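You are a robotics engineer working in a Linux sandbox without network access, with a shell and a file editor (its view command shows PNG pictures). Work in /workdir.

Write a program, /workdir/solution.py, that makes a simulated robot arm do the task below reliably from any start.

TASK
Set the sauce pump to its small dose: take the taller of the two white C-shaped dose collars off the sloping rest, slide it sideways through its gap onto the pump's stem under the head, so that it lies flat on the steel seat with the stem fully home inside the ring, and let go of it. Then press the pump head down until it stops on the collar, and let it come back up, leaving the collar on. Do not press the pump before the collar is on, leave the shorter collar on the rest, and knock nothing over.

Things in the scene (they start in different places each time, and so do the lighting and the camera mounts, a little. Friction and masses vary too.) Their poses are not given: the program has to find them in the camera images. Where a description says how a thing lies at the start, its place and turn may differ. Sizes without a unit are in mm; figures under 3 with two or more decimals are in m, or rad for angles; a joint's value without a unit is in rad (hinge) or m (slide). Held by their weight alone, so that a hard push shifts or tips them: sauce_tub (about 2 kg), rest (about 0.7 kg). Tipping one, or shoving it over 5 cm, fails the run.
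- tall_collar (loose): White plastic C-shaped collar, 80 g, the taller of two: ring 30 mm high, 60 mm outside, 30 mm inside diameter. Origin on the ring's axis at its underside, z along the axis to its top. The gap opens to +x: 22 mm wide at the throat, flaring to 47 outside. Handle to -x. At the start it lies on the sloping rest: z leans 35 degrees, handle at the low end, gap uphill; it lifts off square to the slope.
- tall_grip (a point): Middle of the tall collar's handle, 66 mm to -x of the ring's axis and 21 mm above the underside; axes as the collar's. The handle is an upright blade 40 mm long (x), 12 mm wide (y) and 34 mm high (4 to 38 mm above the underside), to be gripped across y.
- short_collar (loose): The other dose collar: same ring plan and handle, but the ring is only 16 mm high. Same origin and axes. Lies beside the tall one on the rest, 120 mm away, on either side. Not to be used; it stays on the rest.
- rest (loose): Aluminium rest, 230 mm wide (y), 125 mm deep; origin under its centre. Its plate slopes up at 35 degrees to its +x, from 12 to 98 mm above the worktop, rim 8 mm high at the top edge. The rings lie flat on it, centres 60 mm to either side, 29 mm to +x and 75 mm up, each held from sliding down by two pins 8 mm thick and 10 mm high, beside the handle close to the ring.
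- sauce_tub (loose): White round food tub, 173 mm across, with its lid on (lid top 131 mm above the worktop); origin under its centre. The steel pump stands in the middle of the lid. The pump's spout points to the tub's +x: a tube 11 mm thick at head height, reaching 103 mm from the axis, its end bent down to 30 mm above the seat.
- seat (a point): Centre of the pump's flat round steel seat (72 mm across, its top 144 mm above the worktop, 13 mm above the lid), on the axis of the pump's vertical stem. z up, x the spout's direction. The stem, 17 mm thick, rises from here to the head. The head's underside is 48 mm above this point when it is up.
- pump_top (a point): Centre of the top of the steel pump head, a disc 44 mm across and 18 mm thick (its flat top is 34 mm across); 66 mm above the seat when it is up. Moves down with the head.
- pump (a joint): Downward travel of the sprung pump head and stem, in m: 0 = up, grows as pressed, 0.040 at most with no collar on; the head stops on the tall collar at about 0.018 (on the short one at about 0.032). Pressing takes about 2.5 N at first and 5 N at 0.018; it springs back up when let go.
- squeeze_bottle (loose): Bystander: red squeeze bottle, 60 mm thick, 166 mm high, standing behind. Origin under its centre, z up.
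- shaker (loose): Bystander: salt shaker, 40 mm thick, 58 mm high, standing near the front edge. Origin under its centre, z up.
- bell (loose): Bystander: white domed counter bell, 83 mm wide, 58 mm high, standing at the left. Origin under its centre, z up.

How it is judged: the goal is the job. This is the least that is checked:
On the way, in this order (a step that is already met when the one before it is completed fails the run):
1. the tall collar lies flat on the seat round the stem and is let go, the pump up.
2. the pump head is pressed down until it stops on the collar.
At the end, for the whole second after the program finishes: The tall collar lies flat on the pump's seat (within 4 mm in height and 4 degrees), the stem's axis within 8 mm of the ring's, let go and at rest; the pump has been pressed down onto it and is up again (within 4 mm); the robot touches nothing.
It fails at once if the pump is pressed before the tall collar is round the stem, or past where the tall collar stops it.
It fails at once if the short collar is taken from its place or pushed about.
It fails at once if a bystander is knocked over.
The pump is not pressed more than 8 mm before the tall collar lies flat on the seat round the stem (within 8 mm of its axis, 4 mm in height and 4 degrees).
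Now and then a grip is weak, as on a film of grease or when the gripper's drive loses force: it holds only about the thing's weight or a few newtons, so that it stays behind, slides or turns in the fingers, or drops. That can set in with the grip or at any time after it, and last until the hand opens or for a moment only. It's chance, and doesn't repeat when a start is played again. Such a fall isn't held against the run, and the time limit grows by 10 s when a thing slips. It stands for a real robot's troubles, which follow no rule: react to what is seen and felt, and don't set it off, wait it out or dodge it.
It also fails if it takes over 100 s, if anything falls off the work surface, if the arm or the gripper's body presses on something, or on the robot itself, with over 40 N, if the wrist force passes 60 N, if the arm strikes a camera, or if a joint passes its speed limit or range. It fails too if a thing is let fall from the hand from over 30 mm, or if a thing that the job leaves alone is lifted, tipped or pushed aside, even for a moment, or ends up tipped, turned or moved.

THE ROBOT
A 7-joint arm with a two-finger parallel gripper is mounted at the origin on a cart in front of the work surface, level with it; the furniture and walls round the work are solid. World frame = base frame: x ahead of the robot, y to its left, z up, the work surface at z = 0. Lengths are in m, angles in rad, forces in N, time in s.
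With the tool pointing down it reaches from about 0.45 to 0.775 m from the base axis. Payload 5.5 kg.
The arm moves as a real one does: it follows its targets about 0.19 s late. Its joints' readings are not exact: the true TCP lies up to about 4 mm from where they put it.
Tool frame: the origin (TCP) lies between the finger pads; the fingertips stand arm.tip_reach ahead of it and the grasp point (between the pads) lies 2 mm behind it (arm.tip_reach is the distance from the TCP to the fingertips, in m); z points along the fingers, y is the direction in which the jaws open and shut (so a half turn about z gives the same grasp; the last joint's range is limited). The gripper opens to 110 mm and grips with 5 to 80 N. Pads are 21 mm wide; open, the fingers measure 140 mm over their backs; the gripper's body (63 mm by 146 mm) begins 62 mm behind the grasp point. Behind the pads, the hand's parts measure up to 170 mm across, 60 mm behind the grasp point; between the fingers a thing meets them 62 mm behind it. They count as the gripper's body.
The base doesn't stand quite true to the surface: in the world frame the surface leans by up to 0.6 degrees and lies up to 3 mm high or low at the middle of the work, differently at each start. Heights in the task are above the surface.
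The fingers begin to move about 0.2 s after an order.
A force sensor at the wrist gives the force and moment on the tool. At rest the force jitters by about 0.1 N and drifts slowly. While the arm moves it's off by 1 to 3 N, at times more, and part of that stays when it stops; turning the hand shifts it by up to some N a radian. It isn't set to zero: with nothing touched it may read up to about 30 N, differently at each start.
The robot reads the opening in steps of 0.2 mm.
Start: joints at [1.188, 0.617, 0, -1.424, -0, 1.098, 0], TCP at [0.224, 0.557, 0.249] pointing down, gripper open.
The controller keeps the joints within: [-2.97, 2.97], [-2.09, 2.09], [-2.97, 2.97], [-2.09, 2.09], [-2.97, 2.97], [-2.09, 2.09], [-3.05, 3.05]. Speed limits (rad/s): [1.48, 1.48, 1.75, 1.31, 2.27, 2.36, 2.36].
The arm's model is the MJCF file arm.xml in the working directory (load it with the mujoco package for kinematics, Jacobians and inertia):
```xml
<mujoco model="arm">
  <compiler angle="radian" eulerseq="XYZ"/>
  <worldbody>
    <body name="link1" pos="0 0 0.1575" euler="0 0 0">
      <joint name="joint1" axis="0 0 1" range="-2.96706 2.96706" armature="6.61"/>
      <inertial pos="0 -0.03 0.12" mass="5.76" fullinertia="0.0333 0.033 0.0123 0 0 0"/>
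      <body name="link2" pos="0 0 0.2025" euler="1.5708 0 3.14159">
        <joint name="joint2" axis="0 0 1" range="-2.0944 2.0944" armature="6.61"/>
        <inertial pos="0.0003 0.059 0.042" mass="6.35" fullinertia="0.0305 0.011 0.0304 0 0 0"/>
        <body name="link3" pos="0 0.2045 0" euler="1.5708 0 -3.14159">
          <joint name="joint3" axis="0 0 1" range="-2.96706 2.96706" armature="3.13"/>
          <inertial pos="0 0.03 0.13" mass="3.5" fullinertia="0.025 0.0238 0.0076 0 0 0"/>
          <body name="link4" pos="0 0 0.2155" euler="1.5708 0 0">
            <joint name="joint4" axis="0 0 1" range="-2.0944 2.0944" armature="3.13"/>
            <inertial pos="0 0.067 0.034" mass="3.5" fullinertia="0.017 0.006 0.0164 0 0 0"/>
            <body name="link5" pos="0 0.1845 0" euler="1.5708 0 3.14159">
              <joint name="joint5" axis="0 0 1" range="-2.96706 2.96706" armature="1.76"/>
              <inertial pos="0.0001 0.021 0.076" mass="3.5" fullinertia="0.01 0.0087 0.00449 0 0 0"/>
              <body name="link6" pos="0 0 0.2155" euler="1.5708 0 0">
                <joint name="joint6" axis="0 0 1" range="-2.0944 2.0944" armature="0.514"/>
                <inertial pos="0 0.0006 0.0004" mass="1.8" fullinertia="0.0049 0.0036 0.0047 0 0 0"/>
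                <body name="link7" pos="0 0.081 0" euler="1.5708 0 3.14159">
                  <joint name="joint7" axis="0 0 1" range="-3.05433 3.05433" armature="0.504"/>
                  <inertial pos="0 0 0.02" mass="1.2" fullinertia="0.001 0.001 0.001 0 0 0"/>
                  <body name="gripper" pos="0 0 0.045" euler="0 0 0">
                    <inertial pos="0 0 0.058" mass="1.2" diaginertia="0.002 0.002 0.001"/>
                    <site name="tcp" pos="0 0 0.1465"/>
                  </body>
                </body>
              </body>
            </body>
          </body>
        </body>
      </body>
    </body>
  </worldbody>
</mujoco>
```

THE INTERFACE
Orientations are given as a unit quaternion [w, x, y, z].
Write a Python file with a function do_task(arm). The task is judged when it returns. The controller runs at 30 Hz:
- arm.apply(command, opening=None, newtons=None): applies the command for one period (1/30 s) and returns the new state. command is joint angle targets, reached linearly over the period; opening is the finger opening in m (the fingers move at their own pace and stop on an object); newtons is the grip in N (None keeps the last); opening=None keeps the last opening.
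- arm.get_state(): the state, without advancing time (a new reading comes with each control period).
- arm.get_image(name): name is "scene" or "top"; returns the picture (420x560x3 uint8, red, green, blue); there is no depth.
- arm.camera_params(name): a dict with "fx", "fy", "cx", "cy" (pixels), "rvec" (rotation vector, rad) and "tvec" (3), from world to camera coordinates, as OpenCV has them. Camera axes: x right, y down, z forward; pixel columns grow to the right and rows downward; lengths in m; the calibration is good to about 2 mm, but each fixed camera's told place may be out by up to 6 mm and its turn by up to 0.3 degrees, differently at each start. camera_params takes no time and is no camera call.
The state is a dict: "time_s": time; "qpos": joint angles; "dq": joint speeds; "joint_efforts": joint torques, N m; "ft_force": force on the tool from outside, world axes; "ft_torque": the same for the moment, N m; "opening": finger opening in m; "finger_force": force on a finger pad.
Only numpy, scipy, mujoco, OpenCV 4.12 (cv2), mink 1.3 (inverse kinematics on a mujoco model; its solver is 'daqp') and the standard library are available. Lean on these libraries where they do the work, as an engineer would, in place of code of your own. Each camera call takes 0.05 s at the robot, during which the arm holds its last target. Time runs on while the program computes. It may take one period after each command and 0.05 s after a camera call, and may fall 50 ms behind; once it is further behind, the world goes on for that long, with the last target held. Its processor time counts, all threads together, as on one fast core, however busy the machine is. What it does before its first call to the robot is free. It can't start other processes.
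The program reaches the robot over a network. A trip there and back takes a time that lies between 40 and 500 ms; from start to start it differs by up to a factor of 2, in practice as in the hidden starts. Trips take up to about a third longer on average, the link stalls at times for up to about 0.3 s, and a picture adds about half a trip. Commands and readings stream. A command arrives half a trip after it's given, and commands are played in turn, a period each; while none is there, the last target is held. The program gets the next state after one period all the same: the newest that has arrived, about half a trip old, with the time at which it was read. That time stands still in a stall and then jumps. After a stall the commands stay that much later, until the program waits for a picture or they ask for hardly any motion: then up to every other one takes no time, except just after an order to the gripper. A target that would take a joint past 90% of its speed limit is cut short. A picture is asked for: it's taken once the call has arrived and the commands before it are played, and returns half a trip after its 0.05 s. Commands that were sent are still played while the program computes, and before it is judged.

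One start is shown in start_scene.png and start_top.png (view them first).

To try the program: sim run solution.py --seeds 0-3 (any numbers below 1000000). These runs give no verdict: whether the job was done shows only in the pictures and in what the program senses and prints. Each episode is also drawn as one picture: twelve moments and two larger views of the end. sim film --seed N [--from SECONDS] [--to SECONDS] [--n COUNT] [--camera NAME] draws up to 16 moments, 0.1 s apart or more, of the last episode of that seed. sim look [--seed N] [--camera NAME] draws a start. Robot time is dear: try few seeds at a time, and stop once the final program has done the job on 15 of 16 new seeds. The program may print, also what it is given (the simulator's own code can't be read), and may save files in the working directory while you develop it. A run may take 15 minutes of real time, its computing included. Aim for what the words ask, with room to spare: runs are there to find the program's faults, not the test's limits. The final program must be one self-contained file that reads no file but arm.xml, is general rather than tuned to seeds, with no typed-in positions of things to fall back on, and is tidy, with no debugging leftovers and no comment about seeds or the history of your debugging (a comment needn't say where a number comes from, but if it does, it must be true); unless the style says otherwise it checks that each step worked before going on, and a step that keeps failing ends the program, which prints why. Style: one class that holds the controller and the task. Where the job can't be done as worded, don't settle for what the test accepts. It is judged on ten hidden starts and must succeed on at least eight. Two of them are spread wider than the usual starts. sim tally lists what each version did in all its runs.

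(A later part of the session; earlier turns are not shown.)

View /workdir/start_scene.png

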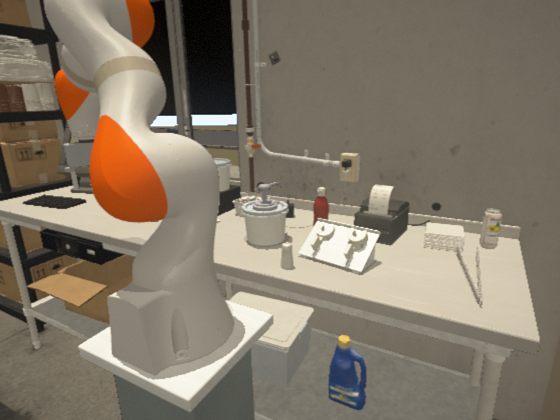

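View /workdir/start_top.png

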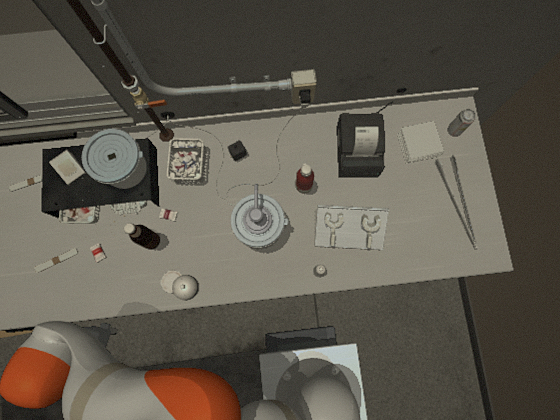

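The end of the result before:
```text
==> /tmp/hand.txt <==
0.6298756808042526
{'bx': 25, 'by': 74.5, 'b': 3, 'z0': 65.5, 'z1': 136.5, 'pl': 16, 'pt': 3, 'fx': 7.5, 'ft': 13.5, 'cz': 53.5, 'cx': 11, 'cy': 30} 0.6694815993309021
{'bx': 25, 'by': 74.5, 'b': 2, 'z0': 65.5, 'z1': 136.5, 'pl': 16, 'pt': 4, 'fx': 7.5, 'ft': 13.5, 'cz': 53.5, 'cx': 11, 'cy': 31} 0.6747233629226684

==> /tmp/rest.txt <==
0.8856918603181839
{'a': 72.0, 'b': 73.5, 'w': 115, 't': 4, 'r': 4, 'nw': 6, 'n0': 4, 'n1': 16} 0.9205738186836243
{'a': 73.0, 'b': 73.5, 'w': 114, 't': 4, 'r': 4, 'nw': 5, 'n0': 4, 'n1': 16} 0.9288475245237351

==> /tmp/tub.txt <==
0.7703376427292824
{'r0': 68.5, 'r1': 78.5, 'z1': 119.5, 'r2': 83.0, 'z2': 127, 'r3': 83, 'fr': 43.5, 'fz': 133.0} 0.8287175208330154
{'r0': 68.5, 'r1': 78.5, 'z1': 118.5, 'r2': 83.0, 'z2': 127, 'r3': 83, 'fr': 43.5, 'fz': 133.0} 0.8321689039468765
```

```bash
cd /workdir; python - <<'E'
s=open('dev/p1.py').read()
def rep(a,b):
    global s
    assert a in s,a; s=s.replace(a,b)
rep('((22, 70, 33.25) + 3 * axis) - (0, 0, 100.25)','((22.5, 71, 33.5) + 2.5 * axis) - (0, 0, 100.5)')
rep('(-10.5, 3 * side, -52), (10.5, 15 * side, 11)','(-9, 3 * side, -53), (9, 14 * side, 11)')
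rep('(11, 30 * side, -52)','(11, 30 * side, -53)')
rep('(-75, -115, -4), (75, 115, 0)','(-73.5, -114.5, -4), (73.5, 114.5, 0)')
rep('(71, -115, 0), (75, 115, 8)','(69.5, -114.5, 0), (73.5, 114.5, 8)')
rep('((70, 0), (80, 120))','((68.5, 0), (78.5, 119))')
rep('((86, 121), (86, 127), (83, 131))','((83.5, 119), (83.5, 131))')
rep('45, (0, 0, 130), (0, 0, 136)','43.5, (0, 0, 130), (0, 0, 134)')
rep('36, (0, 0, 136)','36, (0, 0, 134)')
rep("\nMIDDLE=(0.55,0,0); MATCH=0.2; BORDER=100; BLUR=1.0; EPS=1.5\n","")
rep("X, Y, Z = np.eye(3)\n",'''GRIP = 40               # newtons
OPEN = 0.044            # finger opening round the handle
HOVER = 0.007           # the collar's height above the seat while it slides on
STANDOFF = 0.052        # distance from the stem at which the sliding starts
MATCH = 0.3             # least edge match that counts as seeing a thing
BORDER = 100            # pixels of padding round a picture
MIDDLE = (0.55, 0, 0)   # where search templates are rendered
X, Y, Z = np.eye(3)
''')
rep("edge_field(large, BLUR)","edge_field(large, 1.0)");rep("+ EPS)","+ 1.5)")
rep('''        mask = (red > 1.4 * green + 8) & (green < 1.35 * blue + 5) & self.within_reach(top, 0.3)
''','''        mask = (red > 1.4 * np.maximum(green, blue) + 8) & (red - green > 3 * (green - blue))
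        mask &= self.within_reach(top, 0.3) & ~self.shows(top, ["other"])
''')
a=s.index("        fits = []\n")
s=s[:a]+'''        fits = []
        for self.side in (1, -1):
            T = self.settle_on_table(top, groups, self.put_rest, rough)[0]
            score = 0
            for view, reach in ((top, 2), (scene, 7)):
                motion = self.slide(view, self.edges(view.camera, groups), reach)[0]
                edges = self.edges(view.camera, ["tall", "short"])
                upper = transform(np.linalg.inv(self.slot(T, 0)), edges.points)[:, 2] > 0.012
                tops = self.weighed(edges.points[upper], edges.weights[upper])
                score += self.refine([(view, tops)], self.across(view, tops, motion), 2)[1]
            fits.append((score, self.side, T))
        score, self.side, T = max(fits, key=lambda fit: fit[0])
        self.dbg = [f[0] for f in fits]
        if score < 2 * MATCH:
            raise RuntimeError("the rest is not to be seen")
        self.put_rest(T)
        self.xy["rest"][:], self.yaw["rest"] = T[:2, 3], heading(T[:3, 0])
'''
rep('''        total = np.linalg.norm(weights, axis=1).sum() + 1e-9
        return SimpleNamespace(points=points + self.eye(camera), weights=weights / total)
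''','''        return self.weighed(points + self.eye(camera), weights)

    @staticmethod
    def weighed(points, weights):
        total = np.linalg.norm(weights, axis=1).sum() + 1e-9
        return SimpleNamespace(points=points, weights=weights / total)
''')
a=s.index("    def slide(");b=s.index("    def search(")
s=s[:a]+'''    def across(self, view, edges, start):
        """Motions across the line of sight, from a starting one."""
        return lambda x: shifted(start, x / 1000 @ self.camera[view.camera][:2, :3])

    def slide(self, view, edges, reach):
        """Slide the edges, by up to reach pixels, onto the picture's."""
        T = self.camera[view.camera]
        pixel_size = transform(T, edges.points.mean(0))[2] / self.lens[view.camera]["fx"]
        start = pose(self.scan(view, edges, -reach, reach)[0] * pixel_size @ T[:2, :3])
        return self.refine([(view, edges)], self.across(view, edges, start), 2)

    def mask(self, view, test):
        """Mask of the pixels that pass a test, which is made on every fourth one."""
        rows, columns = view.image.shape[:2]
        passed = test(np.dstack(np.meshgrid(range(2, columns, 4), range(2, rows, 4))))
        return passed.repeat(4, 0).repeat(4, 1)

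    def shows(self, view, bodies):
        """Mask of the pixels in which the model has one of the given groups in front."""
        return self.mask(view, lambda pixels: np.isin(
            self.cast(view.camera, self.rays(view.camera, pixels), GROUP)[0], self.geoms(bodies)))

    def within_reach(self, view, z):
        """Mask of the pixels that show a place at height z which the arm can work at."""
        def test(pixels):
            x, y, _ = self.at_height(view.camera, pixels, z).transpose(2, 0, 1)
            return (np.hypot(x, y) < 0.82) & (x > 0.3)
        return self.mask(view, test)

'''+s[b:]
rep(' & ~self.shows(top, ["other"])',' & self.mask(top, lambda p: self.at_height("top", p, 0.1)[..., 0] > 0.45)')
s+='''
    # ---- Kinematics and planning ----

    def tool(self):
        """The commanded tool frame."""
        return self.tool_at(self.command + self.joint_error)

    def solve(self, T, seed=None):
        """Joint angles that put the tool at T, or None."""
        if seed is None:
            base = heading(T[:3, 3] - 0.27 * T[:3, 2])
            seed = np.array([base, 0.7, 0, -1.6, 0, 0.8, wrapped(base - heading(T[:3, 1]) + np.pi / 2)])
        self.solver.update(np.clip(seed, -JOINT_RANGE, JOINT_RANGE))
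        self.tool_task.set_target(mink.SE3.from_matrix(T))
        for _ in range(30):
            step = mink.solve_ik(self.solver, [self.tool_task, self.posture_task], 1.0, "daqp",
                                 damping=1e-5, limits=self.limits)
            self.solver.integrate_inplace(step, min(1.0, 0.4 / (np.abs(step).max() + 1e-9)))
            if np.abs(step).max() < 1e-3:
                break
        error = self.tool_task.compute_error(self.solver)
        return self.solver.q.copy() if np.linalg.norm(error * [1, 1, 1, 0.1, 0.1, 0.1]) < 3e-4 else None

    def gap(self, groups, others):
        """The least distance between two sets of the model's parts, as they are posed."""
        mine, theirs = self.geoms(groups), self.geoms(others)
        theirs = theirs[self.model.body_mocapid[self.model.geom_bodyid[theirs]] >= 0]
        centres, radii = self.data.geom_xpos, self.model.geom_rbound
        apart = np.linalg.norm(centres[mine, None] - centres[theirs], axis=2)
        near = np.argwhere(apart < radii[mine, None] + radii[theirs] + 0.03)
        return min((mujoco.mj_geomDistance(self.model, self.data, mine[i], theirs[j], 0.03, None)
                    for i, j in near), default=0.03)

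    def is_clear(self, q, opening, margin, grip=None):
        """Whether the hand, and the collar if held with the given grip, keep off everything."""
        T, groups = self.tool_at(q, opening), ["hand"]
        if grip is not None:
            self.put("tall", T @ np.linalg.inv(grip))
            groups.append("tall")
        return self.gap(groups, ["other", "rest", "tub", "short"]) > margin

    def workable(self, frames, opening, margin):
        """Whether the hand can go through the frames in one posture, clear of everything."""
        q = None
        for T in frames:
            q = self.solve(T, q)
            if q is None or abs(q[6]) > 2.9 or not self.is_clear(q, opening, margin):
                return False
        return True

    @staticmethod
    def grip_frame(lean):
        """The tool in the collar's frame; it leans towards the ring and then holds further back."""
        back = np.clip(lean / np.radians(28), 0, 1)
        pads = (-0.060 - 0.015 * back, 0, 0.023 + 0.006 * back)
        return pose(pads, (np.pi + lean) * Y) @ pose(PAD_BEHIND_TCP * Z)

    def seat(self, yaw=0.0):
        return self.on_table(self.xy["tub"], yaw) @ pose(SEAT_Z * Z)

    def plan_fitting(self, grip):
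        """The direction in which to slide the collar on, if there is one.

        It is as near as can be to one that shows the collar's side to the scene camera."""
        best = heading(self.seat()[:3, 3] - self.eye("scene")) + np.radians(55)
        for turn in sorted(np.radians(np.arange(-135, 76, 15)), key=abs):
            seat = self.seat(best + turn)
            frames = [seat @ pose(p) @ grip for p in ((0, 0, 0), (-STANDOFF, 0, HOVER), (-0.06, 0, 0.06))]
            if self.workable(frames, OPEN, 0.004):
                return best + turn
        return None

    @staticmethod
    def lift_frames(collar, grip):
        """Tool frames from the grasp upwards: first square to what the collar lies on."""
        grasp = collar @ grip
        square = collar[:3, 2] if collar[2, 2] > 0.7 else Z
        outward = np.r_[grasp[:2, 3] / np.linalg.norm(grasp[:2, 3]), 0]
        free = shifted(grasp, 0.012 * square)
        return [grasp, free, shifted(free, 0.05 * Z + 0.004 * outward)]

    def plan_pick(self, collar):
        """The grip that can both take the collar and fit it."""
        for lean in np.radians([0, 5, 10, 15, 20, 24, 28]):
            grip = self.grip_frame(lean)
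            if self.workable(self.lift_frames(collar, grip), OPEN, 0.003):
                if self.plan_fitting(grip) is not None:
                    return grip
        raise RuntimeError("no grip reaches the collar")

    # ---- Motion ----

    def tick(self, q=None):
        if q is not None:
            self.command = np.clip(q - self.joint_error, -JOINT_RANGE, JOINT_RANGE)
        self.state = self.arm.apply(self.command, self.opening, self.newtons)

    def hold(self, seconds):
        """Keep the target; return the wrist force at the end."""
        forces = []
        for _ in range(round(seconds * RATE)):
            self.tick()
            forces.append(self.state["ft_force"])
        return np.mean(forces[-6:], axis=0)

    def arrive(self, rest=0.2):
        """Wait until the readings show the arm at its target; return the wrist force there."""
        for _ in range(2 * RATE):
            self.tick()
            if np.abs(self.state["qpos"] - self.command).max() < 5e-4:
                break
        return self.hold(rest)

    def fingers(self, opening, newtons=None):
        """Order an opening and wait until the fingers have got there or stand on something."""
        self.opening, self.newtons = opening, newtons
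        start, readings = self.state["opening"], []
        for _ in range(3 * RATE):
            self.tick()
            readings.append(self.state["opening"])
            moved = abs(readings[-1] - start) > 0.003 or abs(readings[-1] - opening) < 0.002
            stopped = abs(readings[-1] - opening) < 0.002 or self.state["finger_force"] > 0.3
            if moved and stopped and len(readings) > 8 and np.ptp(readings[-8:]) < 5e-4:
                break

    def play(self, path, seconds, watch=None, even=False):
        """Stream a joint path; stop and return False as soon as watch() is true."""
        path = np.array(path)
        steepest = np.abs(np.diff(path, axis=0) / JOINT_SPEED).max() * (len(path) - 1)
        count = int(max(seconds, 2.6 * steepest, 0.2) * RATE)
        for t in np.arange(1, count + 1) / count:
            at = (len(path) - 1) * (t if even else t ** 3 * (10 - 15 * t + 6 * t * t))
            index = min(int(at), len(path) - 2)
            self.tick(path[index] + (at - index) * (path[index + 1] - path[index]))
            if watch and watch():
                return False
        return True

    def line(self, T, speed, watch=None, even=False):
        """Move the tool straight to T at a mean speed."""
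        start = self.tool()
        shift = T[:3, 3] - start[:3, 3]
        turn = Rotation.from_matrix(T[:3, :3] @ start[:3, :3].T).as_rotvec()
        length = max(np.linalg.norm(shift), 0.1 * np.linalg.norm(turn))
        path = [self.command + self.joint_error]
        for t in np.linspace(0, 1, int(length / 0.012) + 2)[1:]:
            between = shifted(turn_about(start[:3, 3], t * turn) @ start, t * shift)
            path.append(self.solve(between, path[-1]))
            if path[-1] is None:
                raise RuntimeError("a straight move leaves the arm's reach")
        return self.play(path, length / speed + (0 if even else 0.25), watch, even)

    def travel(self, T, grip=None, watch=None):
        """Move the tool to T through free space, over raised waypoints if need be."""
        start, goal, here = self.command + self.joint_error, self.solve(T), self.tool()
        if goal is None:
            raise RuntimeError("a pose is out of reach")
        opening = BLADE if grip is not None else max(self.state["opening"], self.opening or 0)
        for height in (0, 0.2, 0.26, 0.33):
            lifts = [self.solve(shifted(F, (height - F[2, 3]) * Z), q) if F[2, 3] < height - 0.01 else None
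                     for F, q in ((here, start), (T, goal))]
            route = [start, *(q for q in lifts if q is not None), goal]
            samples = np.concatenate([np.linspace(a, b, 12)[1:-1] for a, b in zip(route, route[1:])])
            if all(self.is_clear(q, opening, 0.008, grip) for q in samples):
                break
        else:
            raise RuntimeError("no clear way to the next pose")
        for a, b in zip(route, route[1:]):
            distance = np.linalg.norm(self.tool_at(a)[:3, 3] - self.tool_at(b)[:3, 3])
            if not self.play([a, b], 0.5 + distance / 0.35, watch):
                return False
        return True

    def feel(self, T, speed, limit, zero):
        """Creep to T. If the wrist force leaves zero by limit, go back to where that happened
        and return the force; else return None."""
        recent = []

        def touched():
            recent.append(self.state["ft_force"] - zero)
            return len(recent) > 2 and np.linalg.norm(recent[-3:], axis=1).min() > limit

        if self.line(T, speed, touched, even=True):
            for _ in range(RATE):
                self.tick()
                if touched():
                    break
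                if np.abs(self.state["qpos"] - self.command).max() < 3e-4:
                    return None
            else:
                return None
        force = np.mean(recent[-3:], axis=0)
        self.play([self.command + self.joint_error, self.state["qpos"] + self.joint_error], 0.2)
        return force

    def still_look(self, camera):
        self.hold(0.5)
        return self.look(camera)

    # ---- The steps ----

    def say(self, text):
        print(f"{self.state['time_s']:5.1f} s  {text}")

    def show_hand(self):
        """Hold the hand out, tilted, for the top camera."""
        self.opening = OPEN
        self.line(shifted(self.tool(), 0.07 * Z), 0.25)
        first = heading(self.xy["tub"]) - 0.25
        for bearing in (first, first - 0.15, first + 0.15):
            self.travel(pose(rotvec=bearing * Z) @ pose((0.69, 0, 0.29), np.radians(120) * Y))
            if self.sight_hand(self.still_look("top")):
                return self.calibrate()
        raise RuntimeError("the hand is not to be seen from above")

    def holding(self):
        return abs(self.state["opening"] - BLADE) < 0.004

    def pick(self):
        collar = lambda: self.slot(self.standing("rest"), self.side)
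        grip = self.plan_pick(collar())
        self.put("tall", collar())
        self.travel(self.lift_frames(collar(), grip)[2])
        self.put("tall", collar())
        if self.sight_hand(self.still_look("scene")):
            self.calibrate()
        grasp, free, above = self.lift_frames(collar(), grip)
        self.line(free, 0.06)
        zero = self.arrive()
        self.say(f"down {self.feel(grasp, 0.02, 4, zero)}")
        self.fingers(0, GRIP)
        self.say(f"gripped {self.state['opening']} {self.state['finger_force']} {self.hold(0.2) - zero} lean {np.degrees(angle_between(grip[:3,2],-Z))}")
        self.line(free, 0.03)
        self.line(above, 0.1)
        return grip

    def inspect(self, view, grip):
        """The grip as the picture shows it: the collar can turn and slide between the pads."""
        tool = self.tool_at(view.q + self.joint_error, view.opening)
        pads = transform(tool, -PAD_BEHIND_TCP * Z)
        fits = []
        for turn in np.radians(np.arange(-105, 106, 15)):
            T = turn_about(pads, turn * tool[:3, 1]) @ tool @ np.linalg.inv(grip)
            self.put("tall", T)
            edges = self.edges("scene", ["tall"], step=1.0)
            if len(edges.points) > 30:
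                shift, score = self.scan(view, edges, -4, 4)
                centre = edges.points.mean(0)
                eye, ray = self.eye("scene"), self.rays("scene", self.project("scene", centre) + shift)
                place = eye + ray * ((centre - eye) @ tool[:3, 1]) / (ray @ tool[:3, 1])
                fits.append((score, shifted(T, place - centre)))
        starts = [tool @ np.linalg.inv(grip)] + [T for _, T in sorted(fits, key=lambda f: -f[0])[:3]]
        fits = []
        for T in starts:
            for _ in range(2):
                self.put("tall", T)
                motion, score = self.refine(
                    [(view, self.edges("scene", ["tall"]))],
                    lambda x: shifted(turn_about(T[:3, 3], x[2] / 50 * tool[:3, 1]), tool[:3, :3] @ (x[0], 0, x[1]) / 1000), 3)
                T = motion @ T
            fits.append((score, np.linalg.inv(T) @ tool))
        for sc, G in fits:
            D = grip @ np.linalg.inv(G)
            self.say(f"  in hand {sc:.2f} {(D[:3,3]*1000).round(1)} {np.degrees(Rotation.from_matrix(D[:3,:3]).as_rotvec()).round(1)}")
        return max(fits, key=lambda f: f[0])

    def fit(self, grip):
        yaw = self.plan_fitting(grip)
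        at = lambda x, z, y=0: self.seat(yaw) @ pose((x, y, z)) @ grip
        self.travel(at(-0.06, 0.06), grip)
        view = self.still_look("scene")
        if self.sight_hand(view):
            self.calibrate()
        self.inspect(view, grip)
        self.line(at(-STANDOFF, HOVER), 0.05)
        zero = self.arrive()
        self.say(f"near {self.feel(at(-0.024, HOVER), 0.015, 2.5, zero)} yaw {np.degrees(yaw):.0f}")
        self.say(f"in {self.feel(at(0, HOVER), 0.005, 2, zero)}")
        zero = self.hold(0.3)
        self.say(f"seat {self.feel(at(0, -0.005), 0.003, 2, zero)} {(np.linalg.inv(at(0, 0)) @ self.tool())[:3,3]*1000}")
        self.say(f"force {self.arrive() - zero}")
        self.fingers(OPEN)
        self.line(shifted(self.tool(), 0.075 * Z - 0.03 * self.seat(yaw)[:3, 0]), 0.1)
        self.away()
        top, scene = self.still_look("top"), self.look("scene")
        self.tool_at(top.q + self.joint_error, top.opening)
        T, sc = self.settle_on_table(top, ["tall"], lambda T: self.put("tall", T), self.seat(yaw))
        self.say(f"collar {sc:.2f} {(np.linalg.inv(self.seat(yaw)) @ T)[:3,3]*1000}")
        return yaw

    def away(self):
        self.travel(pose(rotvec=(heading(self.xy["tub"]) - 0.6) * Z) @ pose((0.52, 0, 0.28), np.pi * Y))

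    def press(self):
        yaw = heading(self.xy["tub"])
        at = lambda z: self.seat(yaw) @ pose((HEAD_TOP + self.arm.tip_reach + z) * Z, np.pi * Y)
        self.opening = 0
        self.travel(at(0.03))
        self.line(at(0.006), 0.05)
        zero = self.arrive()
        self.say(f"touch {self.feel(at(-0.008), 0.006, 1.5, zero)} {(np.linalg.inv(at(0)) @ self.tool())[:3,3]*1000}")
        self.say(f"stop {self.feel(at(-0.024), 0.004, 8, zero)} {(np.linalg.inv(at(0)) @ self.tool())[:3,3]*1000}")
        self.arrive()
        self.line(at(0.03), 0.03)
        self.away()
        self.still_look("top"), self.look("scene")

    def run(self):
        self.survey()
        self.say(f"found {self.side} {self.dbg}")
        self.show_hand()
        self.say("shown")
        grip = self.pick()
        self.fit(grip)
        self.press()
        self.say("done")


def do_task(arm):
    try:
        PumpTask(arm).run()
    except RuntimeError as reason:
        print(f"Giving up: {reason}.")
'''
open('dev/p2.py','w').write(s)
E
cat > dev/wrap.py <<'E'
import sys,pickle,time,numpy as np,traceback
class Rec:
    def __init__(s,arm): s.a=arm;s.tip_reach=arm.tip_reach;s.log=[];s.pics=[]
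    def get_state(s): return s.a.get_state()
    def camera_params(s,n): return s.a.camera_params(n)
    def get_image(s,n):
        im=s.a.get_image(n);s.pics.append((n,im,s.a.get_state()));return im
    def apply(s,c,opening=None,newtons=None):
        st=s.a.apply(c,opening,newtons);s.log.append((np.array(c),opening,newtons,st));return st
_task=do_task
_init=PumpTask.__init__;_inst=[]
def _i(s,a): _inst.append(s);_init(s,a)
PumpTask.__init__=_i
def do_task(arm):
    r=Rec(arm);st=arm.get_state()
    try: _task(r)
    except Exception: print(traceback.format_exc())
    t=_inst[-1];name=f'data/run_{int(abs(t.lens["top"]["tvec"][0])*1e7)%100000:05d}.pkl'
    print(name,[(s.camera[0],round(float(s.score),2),*(t.project(s.camera,transform(s.frame(),s.anchor))-s.pixel).round(1).tolist()) for s in t.sightings])
    pickle.dump(dict(log=r.log,pics=r.pics,state=st,top_p=t.lens['top'],scene_p=t.lens['scene'],est=t.estimate,yaw=t.yaw,side=t.side),open(name,'wb'))
E
OMP_NUM_THREADS=1 python dev/off.py p2 | cut -c1-150
cat > dev/plan.py <<'E'
from off import *
S=importlib.import_module(sys.argv[1])
for f in sorted(glob.glob('data/cap_*')):
    t=S.PumpTask(Fake(pickle.load(open(f,'rb'))));t.survey();C=t.slot(t.standing('rest'),t.side);t0=time.process_time()
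    try: G=t.plan_pick(C)
    except RuntimeError as e: print(e,C[:2,3]);continue
    t1=time.process_time();y=t.plan_fitting(G)
    print(round(np.degrees(S.angle_between(G[:3,2],-S.Z))),round(np.degrees(y)),t.solve(C@G).round(2),t.solve(t.seat(y)@G).round(2),round(t1-t0,2))
E
OMP_NUM_THREADS=1 python dev/plan.py p2
```

```text
-1 [1.19 1.87] [ 0.576 -0.159] [0.497 0.271] [  1. -25.] [ 0.73 -0.05  0.  ] [np.float64(0.93), np.float64(0.88), np.float64(0.96), np.float64(0.56)] 
1 [1.93 1.19] [ 0.442 -0.211] [0.492 0.145] [-10.  25.] [0.66 0.02 0.  ] [np.float64(0.78), np.float64(0.88), np.float64(0.96), np.float64(0.89)] [ 0.
-1 [0.98 1.39] [ 0.557 -0.146] [0.582 0.161] [  3. -30.] [0.66 0.02 0.  ] [np.float64(0.87), np.float64(0.89), np.float64(0.97), np.float64(0.73)] [ 0
-1 [1.16 1.86] [ 0.473 -0.188] [0.572 0.109] [-22.   4.] [ 0.74 -0.05  0.  ] [np.float64(0.58), np.float64(0.87), np.float64(0.99), np.float64(0.71)] 
-1 [1.07 1.54] [ 0.485 -0.14 ] [0.429 0.196] [ 22. -31.] [ 0.69 -0.03  0.  ] [np.float64(0.83), np.float64(0.92), np.float64(1.07), np.float64(0.94)] 
-1 [1.15 1.59] [ 0.587 -0.185] [0.519 0.269] [16. -4.] [0.53 0.63 0.  ] [np.float64(0.68), np.float64(0.93), np.float64(1.05), np.float64(0.73)] [-0. 
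-1 [0.99 1.53] [ 0.552 -0.325] [0.47  0.238] [-16.  24.] [ 0.68 -0.06  0.  ] [np.float64(0.77), np.float64(1.01), np.float64(1.08), np.float64(0.82)] 
1 [1.81 1.05] [ 0.599 -0.238] [0.562 0.174] [  2. -16.] [ 0.67 -0.03  0.  ] [np.float64(0.84), np.float64(0.92), np.float64(0.93), np.float64(0.77)] [
-1 [1.12 1.79] [ 0.481 -0.132] [0.547 0.234] [  2. -26.] [ 0.75 -0.1   0.  ] [np.float64(0.73), np.float64(0.74), np.float64(1.1), np.float64(0.7)] [ 
-1 [0.9  1.46] [ 0.546 -0.321] [0.554 0.262] [-20.  19.] [ 0.75 -0.1   0.  ] [np.float64(0.84), np.float64(1.02), np.float64(1.07), np.float64(0.72)] 
1 [1.61 0.91] [ 0.58 -0.23] [0.456 0.077] [ -1. -28.] [ 0.71 -0.04  0.  ] [np.float64(0.82), np.float64(0.87), np.float64(0.77), np.float64(0.75)] [-0
1 [1.63 1.11] [ 0.553 -0.223] [0.526 0.159] [ 1. 26.] [ 0.73 -0.08  0.  ] [np.float64(0.79), np.float64(1.14), np.float64(0.95), np.float64(0.91)] [ 0
-1 [1.11 1.74] [ 0.519 -0.183] [0.49  0.274] [18. -3.] [ 0.71 -0.05  0.  ] [np.float64(0.77), np.float64(0.9), np.float64(1.06), np.float64(0.7)] [ 0.
1 [1.48 0.96] [ 0.484 -0.33 ] [0.552 0.257] [-14. -17.] [ 0.68 -0.08  0.  ] [np.float64(0.82), np.float64(0.9), np.float64(1.09), np.float64(0.77)] [ 
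1 [2.01 1.28] [ 0.479 -0.079] [0.601 0.138] [19. 26.] [ 0.66 -0.04  0.  ] [np.float64(0.97), np.float64(0.91), np.float64(1.11), np.float64(0.58)] [-0
1 [1.84 1.15] [ 0.506 -0.288] [0.523 0.153] [-27. -25.] [ 0.71 -0.06  0.  ] [np.float64(0.91), np.float64(0.94), np.float64(0.98), np.float64(0.9)] [ 
1 [1.96 1.22] [ 0.457 -0.162] [0.57  0.181] [15. -7.] [ 0.66 -0.07  0.  ] [np.float64(0.68), np.float64(1.03), np.float64(0.98), np.float64(0.84)] [-0
1 [1.64 1.06] [ 0.562 -0.284] [0.592 0.152] [ 7. -6.] [ 0.64 -0.11  0.  ] [np.float64(0.73), np.float64(0.96), np.float64(0.88), np.float64(0.62)] [-0
1 [1.63 0.96] [ 0.525 -0.228] [0.52  0.154] [  7. -24.] [ 0.68 -0.1   0.  ] [np.float64(0.77), np.float64(0.82), np.float64(0.99), np.float64(0.84)] [
1 [1.56 1.17] [ 0.548 -0.094] [0.54  0.159] [ 26. -25.] [0.65 0.04 0.  ] [np.float64(0.91), np.float64(0.81), np.float64(1.08), np.float64(0.72)] [ 0.
0 95 [-0.91  0.87  0.48 -1.97 -0.1  -0.13 -0.59] [ 0.39  0.62  0.   -1.67  0.    0.85 -1.27] 0.02
no grip reaches the collar [ 0.48040613 -0.15628301]
5 89 [-0.87  0.83  0.44 -1.98 -0.02 -0.04 -0.65] [ 0.24  0.71 -0.05 -1.5  -0.06  0.95 -1.33] 0.03
28 87 [-0.53  0.68  0.02 -2.03  0.01  0.31 -0.14] [ 0.44  0.77 -0.26 -1.51 -0.33  1.05 -1.09] 0.05
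10 94 [-1.01  0.82  0.5  -1.98  0.13  0.19 -1.2 ] [ 0.47  0.49 -0.1  -1.92 -0.16  0.8  -1.15] 0.04
0 94 [-1.07  0.98  0.62 -1.77  0.12  0.15 -1.16] [ 0.38  0.65 -0.   -1.61 -0.    0.88 -1.27] 0.03
0 95 [-1.09  0.89  0.44 -1.86 -0.05 -0.08 -0.57] [ 0.36  0.56 -0.   -1.79 -0.    0.8  -1.29] 0.03
0 90 [-0.77  0.86  0.42 -1.96 -0.1  -0.16 -0.49] [ 0.2   0.67  0.   -1.58  0.    0.89 -1.37] 0.02
24 92 [-0.58  0.69  0.13 -2.03  0.06  0.26 -0.57] [ 0.59  0.77 -0.2  -1.46 -0.27  1.1  -1.03] 0.04
15 93 [-0.8   0.81  0.15 -1.77  0.05  0.24 -0.41] [ 0.54  0.76 -0.14 -1.44 -0.17  1.06 -1.09] 0.03
15 88 [-0.48  0.77  0.16 -1.89  0.04  0.16 -0.4 ] [ 0.31  0.5  -0.17 -1.93 -0.25  0.79 -1.19] 0.05
10 90 [-0.63  0.75  0.29 -2.02 -0.   -0.01 -0.47] [ 0.34  0.62 -0.11 -1.67 -0.14  0.9  -1.22] 0.04
5 80 [-1.11  0.9   0.57 -1.89  0.14  0.19 -1.24] [ 0.48  0.61 -0.04 -1.7  -0.06  0.89 -0.92] 0.03
no grip reaches the collar [ 0.52672136 -0.27853459]
no grip reaches the collar [ 0.48669138 -0.01269275]
20 90 [-0.39  0.74 -0.02 -1.92 -0.01  0.22  0.07] [ 0.46  0.66 -0.19 -1.66 -0.26  0.96 -1.1 ] 0.04
no grip reaches the collar [ 0.46938701 -0.09691646]
0 89 [-1.08  0.91  0.6  -1.98 -0.05 -0.07 -0.85] [ 0.15  0.72  0.   -1.49  0.    0.93 -1.4 ] 0.02
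20 90 [-0.59  0.72  0.2  -1.99  0.07  0.22 -0.65] [ 0.46  0.65 -0.19 -1.66 -0.26  0.95 -1.11] 0.04
20 91 [-0.41  0.71  0.24 -2.04  0.08  0.21 -0.77] [ 0.45  0.69 -0.19 -1.6  -0.25  0.98 -1.13] 0.05
```

```bash
cd /workdir; cat > dev/plan2.py <<'E'
from off import *
import p2 as S
fs=sorted(glob.glob('data/cap_*'));ims=[]
for i in(1,3,13,14,16,5):
    t=S.PumpTask(Fake(pickle.load(open(fs[i],'rb'))));t.survey();C=t.slot(t.standing('rest'),t.side);print(i)
    t.put_rest(t.standing('rest'));ims.append(draw(t,t.first[0],['rest','tall','short'],7,45))
    for l in(15,20,24,28,32,35,40):
        G=t.grip_frame(np.radians(l));r=[]
        for T in t.lift_frames(C,G):
            w=T[:3,3]-.2725*T[:3,2]-[0,0,.36];q=t.solve(T)
            if q is not None: t.tool_at(q,S.OPEN)
            r.append((round(np.linalg.norm(w),3).item(),None if q is None else round(t.gap(['hand'],['other','rest','tub','short']),4)))
        q=t.solve(t.seat(1.5)@G);t.tool_at(q,S.OPEN)
        print(' ',l,r,t.plan_fitting(G),t.gap(['hand'],['tub']))
cv2.imwrite('/tmp/a.png',np.vstack([np.hstack(ims[:3]),np.hstack(ims[3:])]))
E
OMP_NUM_THREADS=1 python dev/plan2.py
```

View /tmp/a.png

```text
1
  15 [(0.348, None), (0.34, None), (0.342, None)] 1.5858550403470093 0.03
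  20 [(0.366, None), (0.358, None), (0.361, None)] 1.5858550403470093 0.03
  24 [(0.381, None), (0.374, None), (0.377, None)] 1.5858550403470093 0.03
  28 [(0.397, None), (0.39, None), (0.394, None)] 1.32405565254786 0.03
  32 [(0.416, None), (0.408, None), (0.412, None)] 1.5858550403470093 0.03
  35 [(0.429, 0.0121), (0.422, 0.0241), (0.426, 0.03)] None 0.0019198314560042171
  40 [(0.453, 0.0), (0.445, 0.024), (0.449, 0.03)] None -0.0035189859125611795
3
  15 [(0.382, None), (0.374, None), (0.376, None)] 1.5249604614193075 0.03
  20 [(0.401, None), (0.393, None), (0.396, None)] 1.5249604614193075 0.03
  24 [(0.416, None), (0.408, None), (0.412, None)] 1.2631610736201582 0.03
  28 [(0.432, 0.0123), (0.425, 0.0243), (0.428, 0.03)] 1.5249604614193075 0.03
  32 [(0.451, 0.0122), (0.443, 0.0), (0.447, 0.03)] 1.5249604614193075 0.03
  35 [(0.465, 0.0121), (0.457, 0.0241), (0.461, 0.03)] None 0.0019261971402410299
  40 [(0.488, 0.0), (0.481, 0.024), (0.484, 0.03)] None -0.0035157389160649106
13
  15 [(0.441, 0.0), (0.433, 0.0), (0.436, 0.03)] 1.6264705436015092 0.03
  20 [(0.459, 0.0), (0.452, 0.0), (0.455, 0.03)] 1.6264705436015092 0.03
  24 [(0.474, 0.0117), (0.467, 0.0237), (0.47, 0.03)] 1.6264705436015092 0.03
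  28 [(0.489, 0.0123), (0.482, 0.0), (0.486, 0.03)] 1.6264705436015092 0.03
  32 [(0.507, 0.0122), (0.5, 0.0242), (0.504, 0.03)] 1.6264705436015092 0.03
  35 [(0.521, 0.0121), (0.514, 0.0), (0.518, 0.03)] None 0.001920264763379804
  40 [(0.544, 0.0), (0.536, 0.024), (0.541, 0.03)] None -0.0035185899030772414
14
  15 [(0.342, None), (0.335, None), (0.337, None)] 1.5267638470471332 0.03
  20 [(0.358, None), (0.351, None), (0.354, None)] 1.5267638470471332 0.03
  24 [(0.372, None), (0.365, None), (0.368, None)] 1.5267638470471332 0.03
  28 [(0.386, None), (0.379, None), (0.383, None)] 1.5267638470471332 0.03
  32 [(0.403, None), (0.396, None), (0.4, None)] 1.5267638470471332 0.03
  35 [(0.416, None), (0.409, None), (0.413, None)] None 0.00192998069167513
  40 [(0.437, 0.012), (0.43, 0.0), (0.434, 0.03)] None -0.003513767522169641
16
  15 [(0.344, None), (0.338, None), (0.34, None)] 1.5784792591770014 0.03
  20 [(0.359, None), (0.352, None), (0.356, None)] 1.316679871377852 0.03
  24 [(0.371, None), (0.365, None), (0.369, None)] 1.5784792591770014 0.03
  28 [(0.385, None), (0.378, None), (0.382, None)] 1.5784792591770014 0.03
  32 [(0.4, None), (0.394, None), (0.398, None)] 1.5784792591770014 0.03
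  35 [(0.412, None), (0.406, None), (0.41, None)] None 0.0019252648267940133
  40 [(0.433, 0.012), (0.426, 0.0), (0.43, 0.03)] None -0.0035161547599171475
5
  15 [(0.551, 0.0107), (0.546, 0.0), (0.549, 0.03)] 1.6490515709780054 0.03
  20 [(0.565, 0.0112), (0.559, 0.0), (0.563, 0.03)] 1.6490515709780054 0.03
  24 [(0.576, 0.0), (0.57, 0.0237), (0.574, 0.03)] 1.6490515709780054 0.03
  28 [(0.588, 0.0123), (0.582, 0.0243), (0.586, 0.03)] 1.6490515709780054 0.03
  32 [(0.602, 0.0), (0.596, 0.0242), (0.6, 0.03)] 1.6490515709780054 0.03
  35 [(0.612, 0.0121), (0.607, 0.0), (0.611, 0.03)] None 0.0019211316565377096
  40 [(0.631, 0.0), (0.625, 0.0), (0.629, 0.03)] None -0.003518137604266032
```

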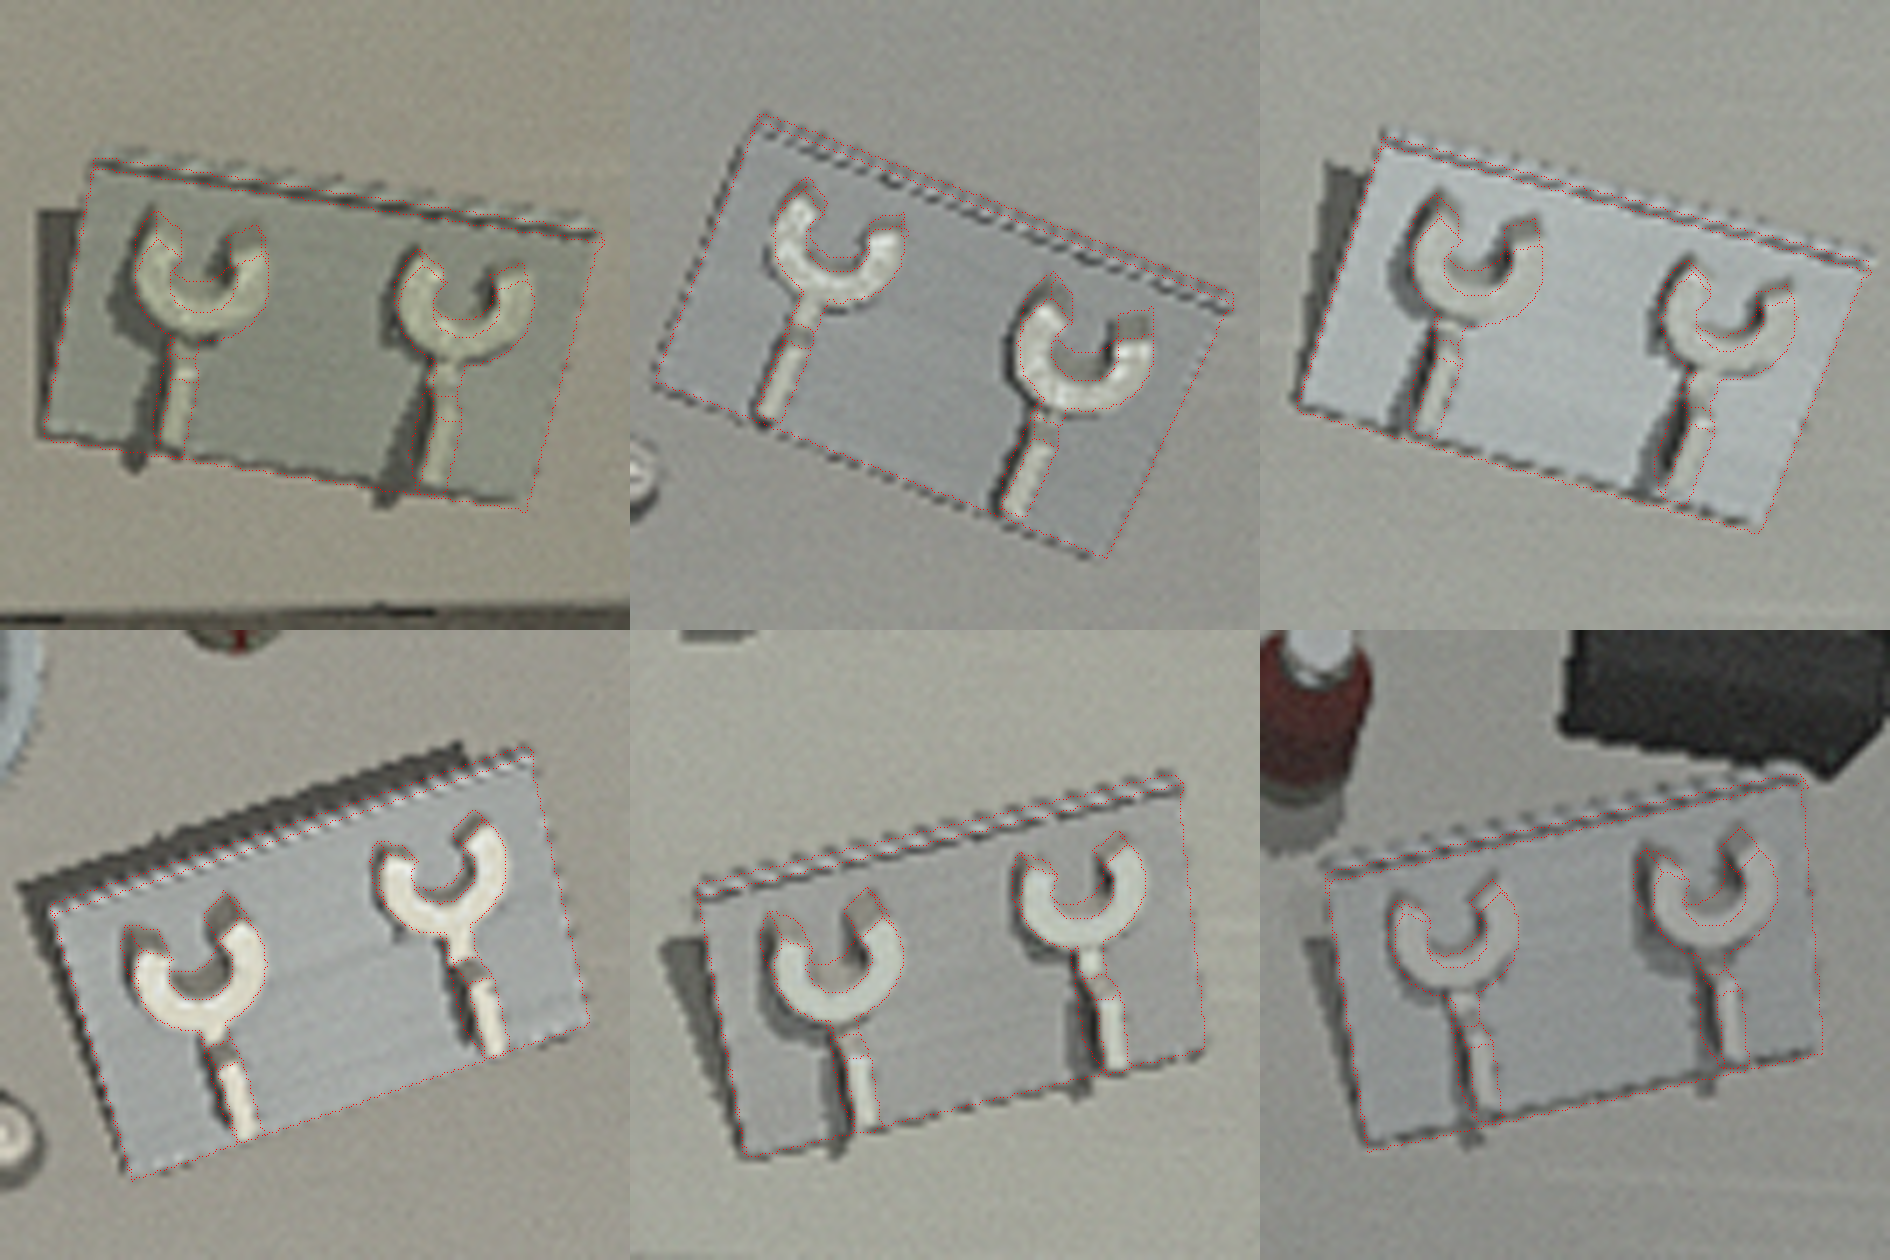

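```bash
cd /workdir; cat > dev/t3.py <<'E'
from off import *
import p2 as S, mujoco
fs=sorted(glob.glob('data/cap_*'));out=[]
for i,f in enumerate(fs):
    t=S.PumpTask(Fake(pickle.load(open(f,'rb'))));t.survey();R=t.standing('rest');t.put_rest(R);row=[]
    for v in t.first:
        for g in(['tall'],['short'],['rest']):
            e=t.edges(v.camera,g);m,s=t.slide(v,e,1);row+=list(t.camera[v.camera][:2,:3]@m[:3,3]*1000)
    out.append(row)
    if i==13:
        C=t.slot(R,t.side);t.tool_at(t.solve(C@t.grip_frame(.26)),S.OPEN)
        for a in t.geoms(['hand']):
            for b in t.geoms(['rest','short','tub','other']):
                if t.model.body_mocapid[t.model.geom_bodyid[b]]>=0:
                    d=[mujoco.mj_geomDistance(t.model,t.data,a,b,x,None) for x in(.005,.03,.1,1)]
                    if min(d)<.004: print(a,b,t.model.geom_type[[a,b]],d)
out=np.array(out);np.set_printoptions(linewidth=200,suppress=True);print(out.round(1));print(out.mean(0).round(1),out.std(0).round(1))
E
OMP_NUM_THREADS=1 python dev/t3.py
```

```text
[[ 0.  -4.4 -0.1 -4.5 -0.4 -0.2 -0.3  0.1  0.2 -0.6 -0.9 -0.4]
 [ 0.2 -5.4  0.1 -4.7 -0.9  0.3  1.   0.2  0.4  0.8  0.3 -0.6]
 [-0.4  0.9 -1.1 -1.2 -0.6  4.9  0.1  0.7  1.8 -0.5 -0.2  0.8]
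 [-1.6  1.6 -0.2  1.6  1.6 -0.3 -0.4  0.4  0.1  0.9 -0.8 -0.5]
 [ 0.2  2.5  0.9  1.4 -0.1 -0.2 -0.8  0.3 -0.1  0.5 -0.3 -0.3]
 [-0.9 -4.4 -0.9 -5.1  0.3  0.2 -0.8  1.1 -0.2  0.5  0.3  0.5]
 [-0.6  0.5 -0.2 -0.1 -1.   5.6  0.4  0.6  0.4  1.4 -0.   0.1]
 [-0.  -4.4 -0.1 -5.4 -0.3 -0.2  0.6  0.4 -0.2  1.1 -0.5 -0.1]
 [ 0.5  0.7  1.   0.1 -1.  -2.4  1.   0.1  0.6  0.   0.2  0.1]
 [ 0.9 -4.8  1.5 -6.3 -0.8  0.2 -0.3  0.3  1.2  0.9 -0.1 -0.7]
 [-0.1 -0.3 -0.  -0.6  0.2  0.6  0.4  1.1 -0.5  0.7  0.5 -0.5]
 [-1.9 -5.2 -2.5 -4.9 -1.8  0.2  0.1  0.1  0.4 -0.2  0.3 -0.4]
 [-0.2 -0.1 -0.  -1.   0.6  5.5 -0.1  0.2  0.2 -0.2 -0.2  0.8]
 [ 1.4 -3.8  1.1 -4.3 -0.5  0.3  0.4 -0.1  0.5  0.3  0.3 -0.9]
 [ 0.4 -0.2  0.9  1.  -0.  -1.6 -0.4 -0.  -0.1 -0.2 -0.7  0.1]
 [ 1.9 -4.4  1.2 -4.9 -1.1 -0.2  0.8  0.2  0.3  1.1  0.1 -0.7]
 [-0.2 -0.4  0.2 -0.1  1.6  4.9 -0.1  0.3 -0.3  0.5 -0.3  0.1]
 [ 0.1 -0.  -1.4  0.5 -0.1  5.8  0.2  0.5  0.5  0.4 -0.6 -0.3]
 [-0.2  0.4 -0.7 -0.2  0.9 -2.6  0.2 -0.2  0.6 -0.4 -0.4 -1.2]
 [ 0.1  1.1 -0.3  1.5 -0.5 -1.  -0.3  1.2  0.1  0.9 -0.   0.6]]
[-0.  -1.5 -0.  -1.9 -0.2  1.   0.1  0.4  0.3  0.4 -0.2 -0.2] [0.9 2.6 1.  2.7 0.9 2.7 0.5 0.4 0.5 0.6 0.4 0.5]
```

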